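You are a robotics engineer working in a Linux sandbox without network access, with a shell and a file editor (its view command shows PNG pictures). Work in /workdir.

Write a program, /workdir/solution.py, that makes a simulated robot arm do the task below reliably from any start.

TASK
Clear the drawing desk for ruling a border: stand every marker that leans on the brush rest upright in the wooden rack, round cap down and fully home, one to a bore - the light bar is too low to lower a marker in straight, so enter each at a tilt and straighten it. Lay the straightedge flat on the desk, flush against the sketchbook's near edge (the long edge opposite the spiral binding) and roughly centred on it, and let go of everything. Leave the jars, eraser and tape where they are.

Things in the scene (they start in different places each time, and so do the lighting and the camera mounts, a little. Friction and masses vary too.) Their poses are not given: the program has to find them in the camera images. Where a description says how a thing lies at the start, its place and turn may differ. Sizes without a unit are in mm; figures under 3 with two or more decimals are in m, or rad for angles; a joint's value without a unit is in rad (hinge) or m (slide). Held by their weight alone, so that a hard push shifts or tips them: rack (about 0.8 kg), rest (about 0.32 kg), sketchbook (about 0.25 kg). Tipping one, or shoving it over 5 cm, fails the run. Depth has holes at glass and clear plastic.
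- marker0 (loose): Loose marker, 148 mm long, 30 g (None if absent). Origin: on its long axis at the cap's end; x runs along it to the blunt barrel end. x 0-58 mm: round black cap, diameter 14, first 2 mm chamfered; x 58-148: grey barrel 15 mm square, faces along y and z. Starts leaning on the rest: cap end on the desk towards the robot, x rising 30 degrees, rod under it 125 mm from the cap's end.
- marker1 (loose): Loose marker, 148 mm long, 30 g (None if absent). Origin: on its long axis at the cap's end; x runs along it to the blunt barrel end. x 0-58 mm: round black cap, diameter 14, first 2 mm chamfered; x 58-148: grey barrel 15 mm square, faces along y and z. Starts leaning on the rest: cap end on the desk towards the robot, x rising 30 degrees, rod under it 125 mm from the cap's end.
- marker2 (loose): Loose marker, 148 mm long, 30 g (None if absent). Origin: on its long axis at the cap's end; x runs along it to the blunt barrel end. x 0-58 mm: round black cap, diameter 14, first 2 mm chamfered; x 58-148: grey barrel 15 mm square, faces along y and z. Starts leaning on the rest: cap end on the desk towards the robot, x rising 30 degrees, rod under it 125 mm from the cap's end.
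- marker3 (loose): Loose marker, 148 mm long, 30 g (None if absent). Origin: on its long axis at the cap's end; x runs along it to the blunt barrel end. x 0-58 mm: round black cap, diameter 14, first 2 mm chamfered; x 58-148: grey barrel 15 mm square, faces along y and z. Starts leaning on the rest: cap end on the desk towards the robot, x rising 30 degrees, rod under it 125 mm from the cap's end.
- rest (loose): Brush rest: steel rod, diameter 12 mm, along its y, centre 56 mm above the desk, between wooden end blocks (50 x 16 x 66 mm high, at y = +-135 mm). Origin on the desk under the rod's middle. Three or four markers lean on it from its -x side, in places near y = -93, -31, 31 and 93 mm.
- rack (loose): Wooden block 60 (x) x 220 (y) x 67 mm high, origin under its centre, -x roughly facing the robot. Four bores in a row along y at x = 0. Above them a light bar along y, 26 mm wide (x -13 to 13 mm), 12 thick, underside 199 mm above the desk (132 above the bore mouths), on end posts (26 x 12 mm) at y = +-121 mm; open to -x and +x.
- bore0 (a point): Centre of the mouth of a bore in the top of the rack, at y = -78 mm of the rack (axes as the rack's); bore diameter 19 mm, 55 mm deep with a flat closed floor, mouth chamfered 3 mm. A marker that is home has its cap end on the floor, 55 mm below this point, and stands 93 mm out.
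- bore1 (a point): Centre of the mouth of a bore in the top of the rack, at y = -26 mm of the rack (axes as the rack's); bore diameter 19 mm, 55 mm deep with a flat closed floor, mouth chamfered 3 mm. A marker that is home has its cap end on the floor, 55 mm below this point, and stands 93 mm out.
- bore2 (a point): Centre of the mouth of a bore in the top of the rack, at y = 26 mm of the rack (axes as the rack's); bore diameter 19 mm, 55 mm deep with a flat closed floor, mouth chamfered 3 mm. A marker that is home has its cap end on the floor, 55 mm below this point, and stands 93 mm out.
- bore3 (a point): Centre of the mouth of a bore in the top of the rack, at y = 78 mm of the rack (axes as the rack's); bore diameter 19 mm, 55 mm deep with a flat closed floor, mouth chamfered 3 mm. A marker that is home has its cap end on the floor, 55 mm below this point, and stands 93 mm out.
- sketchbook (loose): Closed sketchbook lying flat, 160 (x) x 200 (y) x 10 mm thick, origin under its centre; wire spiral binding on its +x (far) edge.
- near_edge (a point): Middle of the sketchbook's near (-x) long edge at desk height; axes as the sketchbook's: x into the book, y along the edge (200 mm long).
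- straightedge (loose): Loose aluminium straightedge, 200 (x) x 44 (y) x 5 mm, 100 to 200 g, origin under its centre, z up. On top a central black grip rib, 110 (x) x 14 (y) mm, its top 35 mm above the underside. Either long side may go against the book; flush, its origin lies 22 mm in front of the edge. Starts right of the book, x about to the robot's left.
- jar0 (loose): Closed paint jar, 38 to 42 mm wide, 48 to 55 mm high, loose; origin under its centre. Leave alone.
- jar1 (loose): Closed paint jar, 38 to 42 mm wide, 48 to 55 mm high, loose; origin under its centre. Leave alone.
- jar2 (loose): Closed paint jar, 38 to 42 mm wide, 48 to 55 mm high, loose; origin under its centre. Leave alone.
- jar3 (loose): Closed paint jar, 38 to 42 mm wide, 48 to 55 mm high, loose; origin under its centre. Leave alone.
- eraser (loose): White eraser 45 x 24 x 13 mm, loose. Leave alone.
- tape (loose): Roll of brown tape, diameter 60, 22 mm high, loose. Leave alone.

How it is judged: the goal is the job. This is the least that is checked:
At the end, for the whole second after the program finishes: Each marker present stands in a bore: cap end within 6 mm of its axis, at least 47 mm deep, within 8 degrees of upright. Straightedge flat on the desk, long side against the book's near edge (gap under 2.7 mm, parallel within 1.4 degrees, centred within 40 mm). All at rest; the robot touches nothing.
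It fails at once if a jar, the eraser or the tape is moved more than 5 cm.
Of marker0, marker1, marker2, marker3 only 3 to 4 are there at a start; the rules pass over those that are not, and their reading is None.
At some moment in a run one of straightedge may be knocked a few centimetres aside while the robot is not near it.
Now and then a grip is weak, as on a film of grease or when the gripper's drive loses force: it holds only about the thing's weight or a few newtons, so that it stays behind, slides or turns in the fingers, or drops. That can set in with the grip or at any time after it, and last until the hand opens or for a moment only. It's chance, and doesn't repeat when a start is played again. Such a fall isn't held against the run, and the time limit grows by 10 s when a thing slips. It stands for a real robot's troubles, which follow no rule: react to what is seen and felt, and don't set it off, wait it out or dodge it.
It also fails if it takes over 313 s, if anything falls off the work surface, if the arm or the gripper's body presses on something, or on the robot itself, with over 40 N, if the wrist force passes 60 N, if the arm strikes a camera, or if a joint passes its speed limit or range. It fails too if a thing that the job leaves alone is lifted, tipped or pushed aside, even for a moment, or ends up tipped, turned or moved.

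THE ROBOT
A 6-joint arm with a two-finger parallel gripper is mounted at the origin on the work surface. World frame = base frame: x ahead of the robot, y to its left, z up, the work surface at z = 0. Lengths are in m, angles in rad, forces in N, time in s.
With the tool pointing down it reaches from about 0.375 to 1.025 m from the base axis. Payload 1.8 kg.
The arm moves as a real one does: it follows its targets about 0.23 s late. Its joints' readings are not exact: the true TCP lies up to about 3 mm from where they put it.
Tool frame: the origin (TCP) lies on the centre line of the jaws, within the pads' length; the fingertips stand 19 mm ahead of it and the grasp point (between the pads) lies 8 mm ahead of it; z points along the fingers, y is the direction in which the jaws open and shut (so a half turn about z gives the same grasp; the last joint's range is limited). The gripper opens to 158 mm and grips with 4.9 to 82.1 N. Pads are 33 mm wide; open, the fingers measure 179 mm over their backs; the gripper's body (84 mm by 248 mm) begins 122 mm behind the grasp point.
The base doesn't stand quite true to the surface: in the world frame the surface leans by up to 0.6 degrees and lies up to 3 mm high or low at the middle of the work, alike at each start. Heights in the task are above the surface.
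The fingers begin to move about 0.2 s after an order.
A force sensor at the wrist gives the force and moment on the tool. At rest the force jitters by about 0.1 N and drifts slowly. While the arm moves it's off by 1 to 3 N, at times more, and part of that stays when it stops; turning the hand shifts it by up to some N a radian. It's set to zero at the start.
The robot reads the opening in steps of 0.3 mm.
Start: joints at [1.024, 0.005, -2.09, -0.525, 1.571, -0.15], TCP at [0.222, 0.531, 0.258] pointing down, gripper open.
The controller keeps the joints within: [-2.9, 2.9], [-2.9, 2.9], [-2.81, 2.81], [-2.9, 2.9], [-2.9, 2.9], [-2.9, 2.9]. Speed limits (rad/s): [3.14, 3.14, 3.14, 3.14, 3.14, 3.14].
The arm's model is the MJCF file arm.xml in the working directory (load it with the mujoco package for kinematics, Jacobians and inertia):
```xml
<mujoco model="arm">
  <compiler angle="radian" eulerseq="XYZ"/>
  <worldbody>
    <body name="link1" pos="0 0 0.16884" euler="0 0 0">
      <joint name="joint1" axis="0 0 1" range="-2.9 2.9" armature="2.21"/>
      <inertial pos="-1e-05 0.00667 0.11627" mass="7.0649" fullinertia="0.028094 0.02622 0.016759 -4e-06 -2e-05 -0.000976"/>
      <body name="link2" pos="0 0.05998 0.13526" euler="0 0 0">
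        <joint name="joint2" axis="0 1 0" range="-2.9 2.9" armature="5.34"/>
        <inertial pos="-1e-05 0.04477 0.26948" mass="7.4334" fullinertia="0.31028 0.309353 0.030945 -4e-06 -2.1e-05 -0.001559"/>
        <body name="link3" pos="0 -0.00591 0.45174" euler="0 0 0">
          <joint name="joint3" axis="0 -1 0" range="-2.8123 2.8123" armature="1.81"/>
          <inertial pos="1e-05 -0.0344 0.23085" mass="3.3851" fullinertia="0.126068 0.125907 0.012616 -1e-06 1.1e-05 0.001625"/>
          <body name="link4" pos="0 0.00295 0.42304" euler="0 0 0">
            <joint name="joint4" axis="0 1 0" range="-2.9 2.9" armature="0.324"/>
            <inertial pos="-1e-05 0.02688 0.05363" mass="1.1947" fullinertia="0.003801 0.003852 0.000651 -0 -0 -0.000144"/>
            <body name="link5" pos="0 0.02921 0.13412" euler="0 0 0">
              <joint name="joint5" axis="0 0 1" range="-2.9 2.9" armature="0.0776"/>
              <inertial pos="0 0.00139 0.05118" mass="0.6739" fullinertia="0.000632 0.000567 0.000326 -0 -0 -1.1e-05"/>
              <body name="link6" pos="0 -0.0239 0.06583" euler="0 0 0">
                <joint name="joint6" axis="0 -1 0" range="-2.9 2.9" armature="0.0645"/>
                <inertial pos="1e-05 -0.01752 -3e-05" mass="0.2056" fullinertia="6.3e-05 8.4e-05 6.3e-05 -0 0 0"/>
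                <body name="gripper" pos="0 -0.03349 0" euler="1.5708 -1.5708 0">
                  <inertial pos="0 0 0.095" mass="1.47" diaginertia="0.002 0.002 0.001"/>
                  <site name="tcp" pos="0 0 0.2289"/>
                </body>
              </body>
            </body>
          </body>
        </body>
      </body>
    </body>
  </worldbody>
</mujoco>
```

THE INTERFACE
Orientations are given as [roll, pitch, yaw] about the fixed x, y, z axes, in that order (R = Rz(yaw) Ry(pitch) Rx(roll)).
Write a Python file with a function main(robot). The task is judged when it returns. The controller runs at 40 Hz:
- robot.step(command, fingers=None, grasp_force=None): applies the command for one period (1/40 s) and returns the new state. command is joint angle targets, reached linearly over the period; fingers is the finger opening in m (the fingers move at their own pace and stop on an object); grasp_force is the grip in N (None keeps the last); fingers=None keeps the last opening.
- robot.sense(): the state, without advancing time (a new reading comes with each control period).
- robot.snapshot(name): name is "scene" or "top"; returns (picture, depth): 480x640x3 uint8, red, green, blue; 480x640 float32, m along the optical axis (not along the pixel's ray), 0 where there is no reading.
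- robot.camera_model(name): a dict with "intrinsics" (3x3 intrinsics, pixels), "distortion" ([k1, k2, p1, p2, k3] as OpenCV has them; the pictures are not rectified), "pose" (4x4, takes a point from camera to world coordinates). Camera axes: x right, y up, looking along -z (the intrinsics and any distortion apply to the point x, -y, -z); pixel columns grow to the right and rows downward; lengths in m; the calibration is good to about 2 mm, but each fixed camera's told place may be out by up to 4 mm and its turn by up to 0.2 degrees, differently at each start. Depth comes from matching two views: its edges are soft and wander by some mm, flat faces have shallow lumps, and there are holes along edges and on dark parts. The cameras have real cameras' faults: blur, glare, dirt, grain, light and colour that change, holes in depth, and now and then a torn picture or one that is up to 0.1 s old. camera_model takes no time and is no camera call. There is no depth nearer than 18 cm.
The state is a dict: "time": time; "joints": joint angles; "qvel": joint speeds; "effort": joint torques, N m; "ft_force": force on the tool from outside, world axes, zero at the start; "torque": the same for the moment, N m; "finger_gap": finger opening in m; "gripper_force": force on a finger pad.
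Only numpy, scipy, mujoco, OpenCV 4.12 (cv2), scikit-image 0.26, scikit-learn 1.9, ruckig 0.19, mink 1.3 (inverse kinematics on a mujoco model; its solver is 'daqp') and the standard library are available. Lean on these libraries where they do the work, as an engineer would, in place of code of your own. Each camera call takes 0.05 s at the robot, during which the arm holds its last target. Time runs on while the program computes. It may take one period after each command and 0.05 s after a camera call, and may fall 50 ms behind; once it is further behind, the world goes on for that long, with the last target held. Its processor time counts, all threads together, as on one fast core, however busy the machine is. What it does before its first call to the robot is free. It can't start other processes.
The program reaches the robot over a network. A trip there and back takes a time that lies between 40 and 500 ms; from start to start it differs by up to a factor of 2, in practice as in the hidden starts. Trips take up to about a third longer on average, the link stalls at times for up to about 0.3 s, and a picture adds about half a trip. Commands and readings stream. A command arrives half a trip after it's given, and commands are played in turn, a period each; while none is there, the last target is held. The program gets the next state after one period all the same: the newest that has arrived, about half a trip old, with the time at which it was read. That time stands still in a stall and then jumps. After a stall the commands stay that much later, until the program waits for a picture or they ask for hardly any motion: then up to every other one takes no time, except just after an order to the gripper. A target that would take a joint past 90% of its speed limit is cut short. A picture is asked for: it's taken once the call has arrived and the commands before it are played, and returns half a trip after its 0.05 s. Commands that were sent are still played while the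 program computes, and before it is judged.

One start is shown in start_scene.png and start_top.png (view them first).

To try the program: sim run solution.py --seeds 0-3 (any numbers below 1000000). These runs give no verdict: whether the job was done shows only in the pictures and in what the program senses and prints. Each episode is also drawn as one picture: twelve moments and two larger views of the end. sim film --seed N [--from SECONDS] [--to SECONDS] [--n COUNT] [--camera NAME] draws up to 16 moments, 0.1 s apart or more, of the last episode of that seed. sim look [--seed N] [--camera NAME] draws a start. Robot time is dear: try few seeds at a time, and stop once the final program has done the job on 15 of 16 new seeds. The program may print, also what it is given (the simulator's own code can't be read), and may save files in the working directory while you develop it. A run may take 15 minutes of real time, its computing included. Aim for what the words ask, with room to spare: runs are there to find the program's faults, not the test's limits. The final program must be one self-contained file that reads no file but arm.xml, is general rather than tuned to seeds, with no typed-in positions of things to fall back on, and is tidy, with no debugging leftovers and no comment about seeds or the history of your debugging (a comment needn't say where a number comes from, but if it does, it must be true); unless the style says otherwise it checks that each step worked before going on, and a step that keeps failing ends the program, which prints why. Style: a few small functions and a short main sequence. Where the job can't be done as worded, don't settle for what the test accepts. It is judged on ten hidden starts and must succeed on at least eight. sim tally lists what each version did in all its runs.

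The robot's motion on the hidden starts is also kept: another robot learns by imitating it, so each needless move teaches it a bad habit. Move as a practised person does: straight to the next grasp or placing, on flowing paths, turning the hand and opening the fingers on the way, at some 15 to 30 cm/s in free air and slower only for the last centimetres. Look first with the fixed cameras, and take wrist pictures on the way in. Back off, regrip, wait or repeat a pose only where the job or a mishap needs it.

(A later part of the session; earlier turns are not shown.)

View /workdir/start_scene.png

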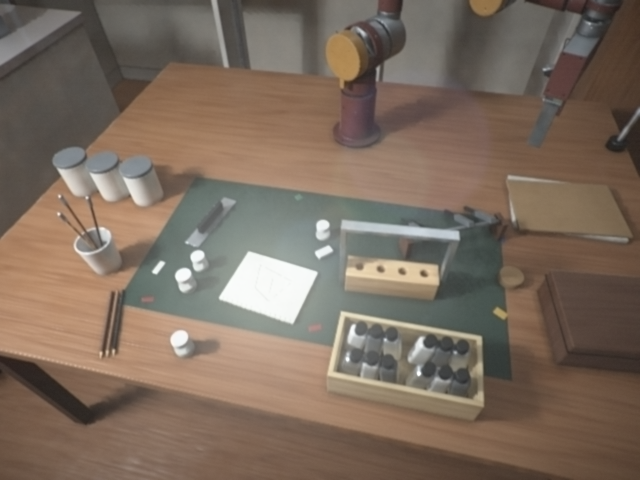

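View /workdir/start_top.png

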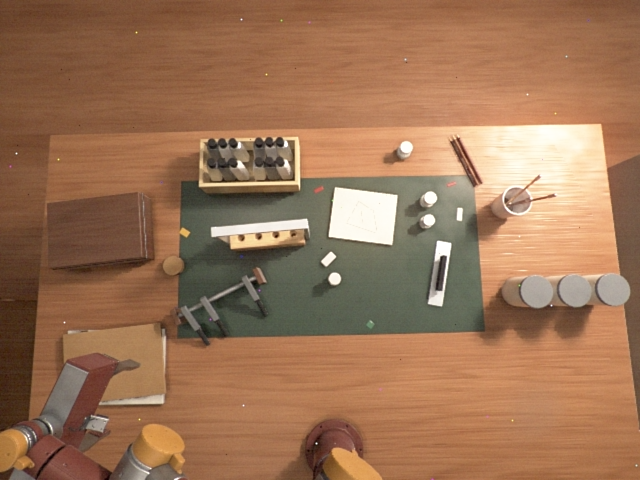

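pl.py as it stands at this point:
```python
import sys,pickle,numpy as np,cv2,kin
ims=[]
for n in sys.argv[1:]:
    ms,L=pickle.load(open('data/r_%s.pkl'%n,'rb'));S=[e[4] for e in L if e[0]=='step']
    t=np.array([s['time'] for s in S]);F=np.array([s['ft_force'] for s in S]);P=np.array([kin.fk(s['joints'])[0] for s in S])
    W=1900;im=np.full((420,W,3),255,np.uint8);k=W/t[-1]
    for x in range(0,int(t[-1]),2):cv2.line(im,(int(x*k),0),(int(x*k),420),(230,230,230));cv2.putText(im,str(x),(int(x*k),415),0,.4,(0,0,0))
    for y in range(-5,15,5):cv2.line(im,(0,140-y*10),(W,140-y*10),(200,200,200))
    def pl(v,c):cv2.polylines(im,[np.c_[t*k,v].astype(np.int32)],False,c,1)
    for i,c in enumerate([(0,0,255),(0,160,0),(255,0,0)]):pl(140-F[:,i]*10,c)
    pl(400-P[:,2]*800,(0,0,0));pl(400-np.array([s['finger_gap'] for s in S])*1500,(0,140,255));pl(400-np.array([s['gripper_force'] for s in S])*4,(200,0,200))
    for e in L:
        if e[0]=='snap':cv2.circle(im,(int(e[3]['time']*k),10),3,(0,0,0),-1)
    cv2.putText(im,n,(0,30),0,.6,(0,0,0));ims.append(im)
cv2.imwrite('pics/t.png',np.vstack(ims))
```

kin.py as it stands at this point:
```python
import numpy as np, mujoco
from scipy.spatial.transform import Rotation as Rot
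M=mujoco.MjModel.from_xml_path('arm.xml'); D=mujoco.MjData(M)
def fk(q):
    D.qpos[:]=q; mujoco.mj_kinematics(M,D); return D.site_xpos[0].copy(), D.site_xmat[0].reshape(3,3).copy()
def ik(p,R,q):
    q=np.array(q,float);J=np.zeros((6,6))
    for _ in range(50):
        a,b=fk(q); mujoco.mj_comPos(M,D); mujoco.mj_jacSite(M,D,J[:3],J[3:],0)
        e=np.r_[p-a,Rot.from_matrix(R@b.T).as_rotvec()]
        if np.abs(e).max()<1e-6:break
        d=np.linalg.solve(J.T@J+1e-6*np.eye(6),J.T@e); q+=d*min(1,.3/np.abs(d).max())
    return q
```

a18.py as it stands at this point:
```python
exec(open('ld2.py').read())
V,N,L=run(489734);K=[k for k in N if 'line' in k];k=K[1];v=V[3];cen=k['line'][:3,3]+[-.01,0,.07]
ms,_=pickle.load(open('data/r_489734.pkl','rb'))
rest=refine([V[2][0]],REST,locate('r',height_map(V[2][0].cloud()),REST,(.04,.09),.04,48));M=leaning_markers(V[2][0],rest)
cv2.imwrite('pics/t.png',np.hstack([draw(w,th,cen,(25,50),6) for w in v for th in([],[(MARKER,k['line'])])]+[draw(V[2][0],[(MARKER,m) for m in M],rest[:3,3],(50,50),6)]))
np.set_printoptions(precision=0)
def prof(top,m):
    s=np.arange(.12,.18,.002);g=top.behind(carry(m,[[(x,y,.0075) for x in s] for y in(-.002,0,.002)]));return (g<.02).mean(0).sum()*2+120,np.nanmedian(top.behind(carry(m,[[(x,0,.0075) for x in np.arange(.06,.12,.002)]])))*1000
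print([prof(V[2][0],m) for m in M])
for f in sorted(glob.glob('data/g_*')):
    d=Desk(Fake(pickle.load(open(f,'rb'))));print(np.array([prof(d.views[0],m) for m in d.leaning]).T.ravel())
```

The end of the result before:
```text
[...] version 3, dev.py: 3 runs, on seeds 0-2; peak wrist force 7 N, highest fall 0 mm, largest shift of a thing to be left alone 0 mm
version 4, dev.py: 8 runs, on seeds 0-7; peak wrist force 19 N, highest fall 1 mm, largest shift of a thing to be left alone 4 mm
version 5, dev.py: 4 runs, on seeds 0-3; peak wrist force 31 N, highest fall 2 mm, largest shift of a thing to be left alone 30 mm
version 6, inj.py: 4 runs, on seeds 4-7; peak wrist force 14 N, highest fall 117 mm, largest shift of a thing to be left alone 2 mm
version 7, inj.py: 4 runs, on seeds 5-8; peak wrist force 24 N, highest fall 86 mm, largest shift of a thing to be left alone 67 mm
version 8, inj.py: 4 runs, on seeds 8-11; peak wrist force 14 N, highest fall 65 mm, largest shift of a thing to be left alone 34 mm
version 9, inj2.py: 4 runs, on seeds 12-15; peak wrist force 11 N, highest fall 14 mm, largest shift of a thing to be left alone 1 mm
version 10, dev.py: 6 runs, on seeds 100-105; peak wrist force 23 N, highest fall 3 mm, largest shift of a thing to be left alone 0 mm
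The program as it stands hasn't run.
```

```bash
cd /workdir; sim tally --help; sim --help; ls -lt pics | head -60; python pl.py 479993
```

View /workdir/pics/t.png

```text
usage: sim tally [-h] [program]

positional arguments:
  program

options:
  -h, --help  show this help message and exit
usage: sim [-h] {run,look,film,tally} ...

positional arguments:
  {run,look,film,tally}

options:
  -h, --help            show this help message and exit
total 92848
-rw-r--r-- 1 agent agent 2047608 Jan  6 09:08 film_54_105.png
-rw-r--r-- 1 agent agent 1976823 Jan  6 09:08 film_54_104.png
-rw-r--r-- 1 agent agent 2109498 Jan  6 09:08 film_54_103.png
-rw-r--r-- 1 agent agent 2028693 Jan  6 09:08 film_54_102.png
-rw-r--r-- 1 agent agent 2100085 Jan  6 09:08 film_54_101.png
-rw-r--r-- 1 agent agent 2045412 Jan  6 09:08 film_54_100.png
-rw-r--r-- 1 agent agent  853387 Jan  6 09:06 t.png
-rw-r--r-- 1 agent agent 2552296 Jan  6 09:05 alls.png
-rw-r--r-- 1 agent agent 2081982 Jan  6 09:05 film_48_15.png
-rw-r--r-- 1 agent agent 2068035 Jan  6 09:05 film_48_14.png
-rw-r--r-- 1 agent agent 1948083 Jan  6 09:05 film_48_13.png
-rw-r--r-- 1 agent agent 2104797 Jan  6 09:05 film_48_12.png
-rw-r--r-- 1 agent agent 2118062 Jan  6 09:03 film_44_11.png
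-rw-r--r-- 1 agent agent 1974078 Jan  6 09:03 film_44_10.png
-rw-r--r-- 1 agent agent 2108911 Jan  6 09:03 film_44_9.png
-rw-r--r-- 1 agent agent 2010235 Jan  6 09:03 film_44_8.png
-rw-r--r-- 1 agent agent  817306 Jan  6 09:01 part_0_8.png
-rw-r--r-- 1 agent agent 1988054 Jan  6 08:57 film_40_8.png
-rw-r--r-- 1 agent agent 2013604 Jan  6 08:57 film_40_7.png
-rw-r--r-- 1 agent agent 1714355 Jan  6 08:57 film_40_6.png
-rw-r--r-- 1 agent agent 2114731 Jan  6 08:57 film_40_5.png
-rw-r--r-- 1 agent agent 1836371 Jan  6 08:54 film_36_7.png
-rw-r--r-- 1 agent agent 1797257 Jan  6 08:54 film_36_6.png
-rw-r--r-- 1 agent agent 1837130 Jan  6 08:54 film_36_5.png
-rw-r--r-- 1 agent agent 2063474 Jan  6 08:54 film_36_4.png
-rw-r--r-- 1 agent agent 1890728 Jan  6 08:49 film_32_3.png
-rw-r--r-- 1 agent agent 2039214 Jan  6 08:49 film_32_2.png
-rw-r--r-- 1 agent agent 1992050 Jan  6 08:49 film_32_1.png
-rw-r--r-- 1 agent agent 2015542 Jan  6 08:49 film_32_0.png
-rw-r--r-- 1 agent agent 1714600 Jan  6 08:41 film_28_7.png
-rw-r--r-- 1 agent agent 1622214 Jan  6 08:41 film_28_6.png
-rw-r--r-- 1 agent agent 1791250 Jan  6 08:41 film_28_5.png
-rw-r--r-- 1 agent agent 1745460 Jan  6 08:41 film_28_4.png
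-rw-r--r-- 1 agent agent 1674634 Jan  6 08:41 film_28_3.png
-rw-r--r-- 1 agent agent 1788709 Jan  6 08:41 film_28_2.png
-rw-r--r-- 1 agent agent 1712016 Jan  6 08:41 film_28_1.png
-rw-r--r-- 1 agent agent 1711570 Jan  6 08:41 film_28_0.png
-rw-r--r-- 1 agent agent 2894072 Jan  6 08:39 all.png
-rw-r--r-- 1 agent agent 1629185 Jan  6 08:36 film_20_2.png
-rw-r--r-- 1 agent agent 1910554 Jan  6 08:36 film_20_1.png
-rw-r--r-- 1 agent agent 1638438 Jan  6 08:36 film_20_0.png
-rw-r--r-- 1 agent agent  413875 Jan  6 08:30 g.png
-rw-r--r-- 1 agent agent 4508987 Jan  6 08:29 pr.png
-rw-r--r-- 1 agent agent 1742888 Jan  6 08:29 film_17_0.png
-rw-r--r-- 1 agent agent 2392345 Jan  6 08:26 v3.png
-rw-r--r-- 1 agent agent 2568832 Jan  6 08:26 v2.png
-rw-r--r-- 1 agent agent 2760173 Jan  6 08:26 v1.png
-rw-r--r-- 1 agent agent 2511387 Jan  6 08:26 v0.png
```

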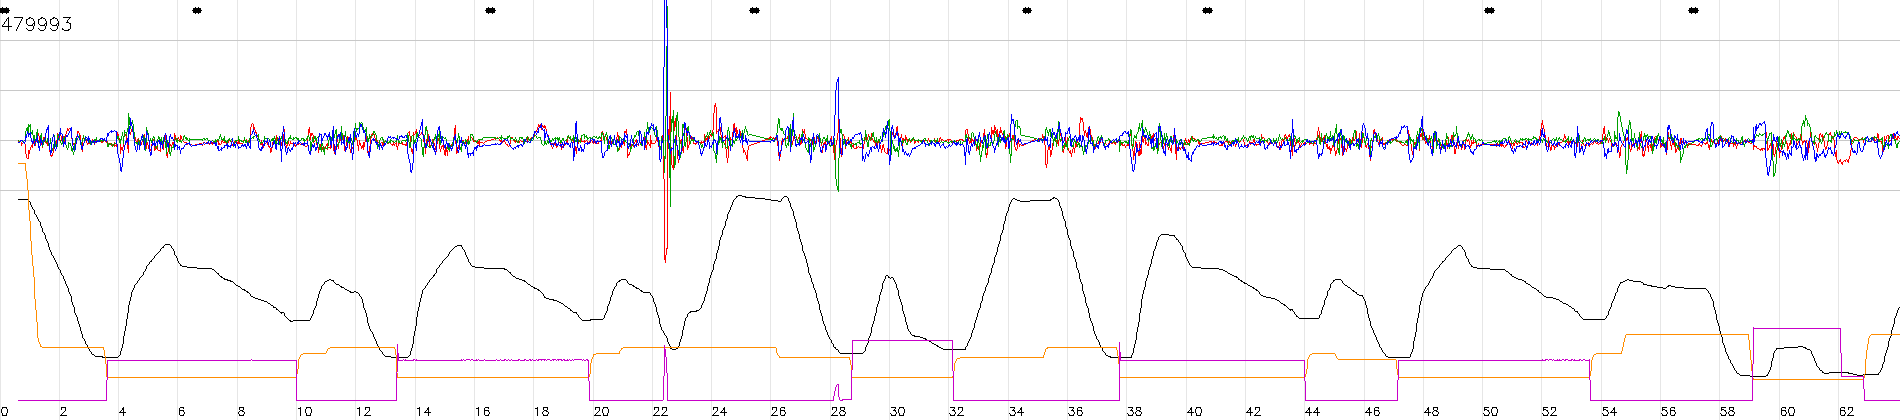

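```bash
cd /workdir; sim film --seed 100 --from 21 --to 23.2 --n 12; cat > a18.py <<'E'
exec(open('ld2.py').read())
import kin
V,N,L=run(sys.argv[1])
S=[e for e in L if e[0]=='step']
for e in S:
    s=e[4]
    if 21<s['time']<22.7 or 27.6<s['time']<28.6 and int(s['time']*40)%4==0: print('%.2f'%s['time'],kin.fk(e[1])[0]*1000,kin.fk(s['joints'])[0]*1000,np.array(s['ft_force']),round(s['gripper_force'],1))
top=V[0][0]
h=height_map(top.cloud())
rest=refine([top], REST, locate("brush rest", h, REST, (0.04, 0.09), 0.04, 48))
print(rest[:3,3],yaw_of(rest)/DEG)
im=cv2.resize(top.picture.astype(np.uint8),None,fx=6,fy=6,interpolation=cv2.INTER_CUBIC)
for m in leaning_markers(top,rest):
    print((inv(rest)@m)[:3,3]*1000,yaw_of(inv(rest)@m)/DEG, carry(m,[(0.082,0,0)])*1000)
    for p in MARKER:
        px=(top.camera.project(carry(m,p))[0]+.5)*6-.5
        cv2.polylines(im,[cv2.convexHull(px.astype(np.int32))],True,(255,0,0),1)
c=(top.camera.project(rest[None,:3,3])[0][0]*6).astype(int)
cv2.imwrite('pics/t.png',im[max(c[1]-500,0):c[1]+500,max(c[0]-500,0):c[0]+500,::-1])
E
python a18.py 479993
```

View /workdir/pics/t.png

```text
picture: /workdir/pics/part_1_100.png
21.02 [550.  255.4 146.2] [596.  216.1 150.6] [-0.2 -0.   0.1] 0.0
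21.05 [546.  259.  145.9] [592.3 219.6 150.6] [-0.5 -0.1  0.1] 0.0
21.07 [542.1 262.6 145.5] [588.6 223.  150.4] [ 0.8 -0.1  0.7] 0.0
21.10 [538.1 266.2 145.1] [584.6 226.4 150.1] [ 0.8 -0.   0.4] 0.0
21.12 [534.1 269.8 144.7] [580.1 229.6 149.4] [ 1.1 -0.2  0.2] 0.0
21.15 [530.  273.5 144.4] [575.2 232.7 148.2] [-0.1 -0.1  0.6] 0.0
21.18 [525.9 277.2 144. ] [570.3 236.  146.9] [-1.8 -0.3 -0.7] 0.0
21.20 [521.8 281.  143.6] [565.8 239.5 145.7] [-1.4 -0.3 -0.9] 0.0
21.23 [517.6 284.8 143.2] [561.7 243.  145. ] [-1.5 -0.6 -0.4] 0.0
21.25 [513.4 288.7 142.7] [557.8 246.4 144.5] [-1.1 -0.8 -0.6] 0.0
21.27 [509.1 292.6 142.3] [554.  249.9 144.2] [-0.2 -1.2 -0.4] 0.0
21.30 [504.7 296.6 141.9] [550.2 253.5 143.9] [-0.5 -0.7  0.5] 0.0
21.32 [500.3 300.7 141.4] [546.2 257.2 143.4] [-0.5 -0.4 -0.1] 0.0
21.35 [495.8 304.8 141. ] [542.2 260.9 142.9] [-0.6 -0.4 -0.5] 0.0
21.38 [491.2 308.9 140.6] [538.1 264.5 142.3] [-0.4 -0.2 -0.2] 0.0
21.40 [486.6 313.2 140.1] [534.  268.2 141.6] [-0.4  0.4 -0.7] 0.0
21.43 [481.9 317.5 139.6] [529.8 271.9 141.1] [-0.1  0.3 -0.5] 0.0
21.45 [477.1 321.8 139.1] [525.7 275.7 140.5] [ 0.1  0.6 -0.7] 0.0
21.48 [472.3 326.2 138.6] [521.5 279.5 139.9] [-0.7  0.7 -0.6] 0.0
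21.50 [467.4 330.7 138.1] [517.2 283.4 139.3] [-0.5  0.9 -0.1] 0.0
21.52 [462.4 335.2 137.6] [514.3 286.1 138.9] [-0.5  0.9 -0.5] 0.0
21.55 [457.4 339.8 137.1] [508.5 291.4 138.1] [-0.1 -0.  -0.2] 0.0
21.57 [452.4 344.4 136.6] [504.2 295.4 137.5] [-0.1 -0.1  1. ] 0.0
21.59 [447.3 349.1 136.1] [501.2 298.1 137.1] [-0.3 -0.4  0.9] 0.0
21.62 [442.2 353.7 135.5] [495.2 303.6 136.3] [-0.5 -0.2  0.3] 0.0
21.65 [437.2 358.2 134.9] [490.6 307.9 135.7] [-0.2 -0.5 -0.2] 0.0
21.68 [432.5 362.5 134.2] [486.  312.1 135.1] [-0.2 -0.  -0.5] 0.0
21.70 [428.1 366.4 133.2] [481.3 316.5 134.5] [ 0.  -0.   0.3] 0.0
21.73 [424.2 369.8 132. ] [476.5 320.8 134. ] [ 0.4  0.5 -0.2] 0.0
21.75 [421.  372.6 130.3] [471.6 325.1 133.8] [ 0.7  0.7 -1. ] 0.0
21.77 [418.5 374.8 128.1] [466.8 329.4 134. ] [-0.6  0.  -0.1] 0.0
21.80 [416.8 376.5 125.5] [462.4 334.1 134.5] [-0.8 -0.3  0.5] 0.0
21.82 [415.7 377.5 122.3] [459.6 337.5 134.8] [-1.   0.3  0.7] 0.0
21.85 [415.2 378.  118.8] [454.1 344.  134.9] [-0.1  1.7  0.8] 0.0
21.88 [415.1 378.1 115. ] [449.9 348.1 134.6] [-0.3  1.   0.5] 0.0
21.90 [415.4 378.  111. ] [445.7 351.9 134. ] [-0.4  0.8  1.2] 0.0
21.93 [415.8 377.6 107. ] [441.7 355.5 133. ] [-0.8  1.2  1.3] 0.0
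21.95 [416.2 377.2 102.9] [438.  358.7 131.8] [0.5 1.3 1.2] 0.0
21.98 [416.5 376.9  99. ] [434.6 361.6 130.3] [-0.4  1.2  1.7] 0.0
21.99 [416.7 376.7  95.2] [432.6 363.3 129.2] [-0.3  1.1  1.5] 0.0
22.02 [416.8 376.5  91.7] [429.2 366.1 126.5] [-0.4  1.   1.5] 0.0
22.05 [416.8 376.5  88.3] [427.2 367.6 124.1] [-0.4  1.   1.2] 0.0
22.07 [416.8 376.5  85.3] [425.5 368.8 121.4] [-0.3  0.7  0.9] 0.0
22.10 [416.7 376.5  82.5] [424.  369.7 118.4] [-0.3  0.4  1.2] 0.0
22.12 [416.7 376.5  79.9] [422.7 370.5 115.2] [0.  0.3 0.9] 0.0
22.15 [416.7 376.5  77.7] [421.4 371.  111.7] [0.2 1.4 0.7] 0.0
22.18 [416.7 376.5  75.6] [419.9 371.2 108. ] [0.1 0.7 0.1] 0.0
22.20 [416.7 376.5  73.8] [418.3 371.1 104.1] [-0.4 -0.1  0.2] 0.0
22.23 [416.7 376.6  72.1] [416.9 371.  100.2] [-0.9 -0.  -1.3] 0.0
22.25 [416.7 376.6  70.5] [416.1 371.3  96.5] [-1.1 -0.6 -1.8] 0.0
22.27 [416.7 376.6  68.9] [416.1 371.9  93.4] [-0.9 -0.9 -2.2] 0.0
22.30 [416.7 376.6  67.3] [416.7 372.9  90.8] [-0.6 -0.4 -1.7] 0.0
22.32 [416.7 376.6  65.7] [417.7 373.9  88.8] [-0.6  0.3 -0.2] 0.0
22.35 [416.7 376.6  64. ] [418.7 374.8  86.9] [ 0.3 -0.1 -0.3] 0.0
22.37 [416.7 376.6  62.3] [419.2 375.4  85.6] [ 0.7 -0.   0.5] 0.2
22.40 [416.6 376.6  60.6] [418.7 377.5  83.5] [-8.4 -3.2 20.9] 12.0
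22.43 [416.6 376.6  58.9] [417.8 379.6  82.4] [-11.7  -3.3  24.9] 13.5
22.45 [416.6 376.6  58.9] [416.8 382.   81.1] [-12.2  -0.7  23. ] 12.1
22.48 [416.6 376.6  59. ] [415.8 384.6  79.4] [-10.9   5.4  17.6] 9.5
22.50 [416.6 376.6  59.3] [415.2 386.3  77.4] [-10.9  13.4   8.5] 4.1
22.52 [416.6 376.6  59.9] [418.3 381.6  74.7] [1.6 0.4 1. ] 0.0
22.55 [416.7 376.7  60.9] [418.9 378.9  71.9] [ 0.7 -0.8  0.1] 0.0
22.57 [416.7 376.8  62.4] [418.7 377.   69.1] [ 0.1 -0.9 -0.7] 0.0
22.60 [416.8 377.   64.4] [419.1 374.9  66.7] [ 4.8 -6.6 -1.2] 0.0
22.62 [416.9 377.1  66.9] [417.1 376.3  64.9] [ 0.9 -0.5 -1.3] 0.0
22.65 [417.  377.3  69.8] [415.3 377.9  63.8] [-2.4  2.1 -0.9] 0.0
22.68 [417.2 377.5  73.2] [414.6 378.4  63.1] [-2.6  1.7 -0.9] 0.0
27.70 [402.8 373.3  73. ] [401.7 377.4 106.9] [-0.5 -0.4 -1.3] 0.0
27.80 [402.7 373.4  66.3] [401.2 376.7  94. ] [-0.4  0.3 -0.5] 0.0
27.90 [402.7 373.4  60.1] [401.1 376.6  84.1] [-0.4  0.4 -0.3] 0.0
27.92 [402.6 373.4  59. ] [401.1 376.6  82.7] [-0.2  0.2 -0.1] 0.0
28.00 [402.6 373.3  56.9] [401.2 376.7  76.2] [-0.1 -0.7  0.1] 0.0
28.10 [402.6 373.3  56.8] [401.2 376.6  69. ] [-0.1 -0.  -0.2] 0.0
28.40 [402.6 373.3  57.3] [401.6 374.2  57.5] [-1.3  0.2 -1.5] 0.0
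28.50 [402.6 373.3  57.3] [402.3 373.8  57.7] [-0.3 -0.7 -0. ] 0.1
[0.5 0.3 0. ] 37.87137147939414
[-114.8  -97.7    5.2] 0.37881309583050526 [[526.3 223.7  46.2]]
[-115.   -28.1    5.2] -1.2962839989495745 [[484.7 277.   46.2]]
[-115.2   30.9    5.2] 0.43261242004750267 [[447.  325.1  46.2]]
[-114.1   96.9    5.2] -7.467329399984511 [[412.8 369.7  46.2]]
```

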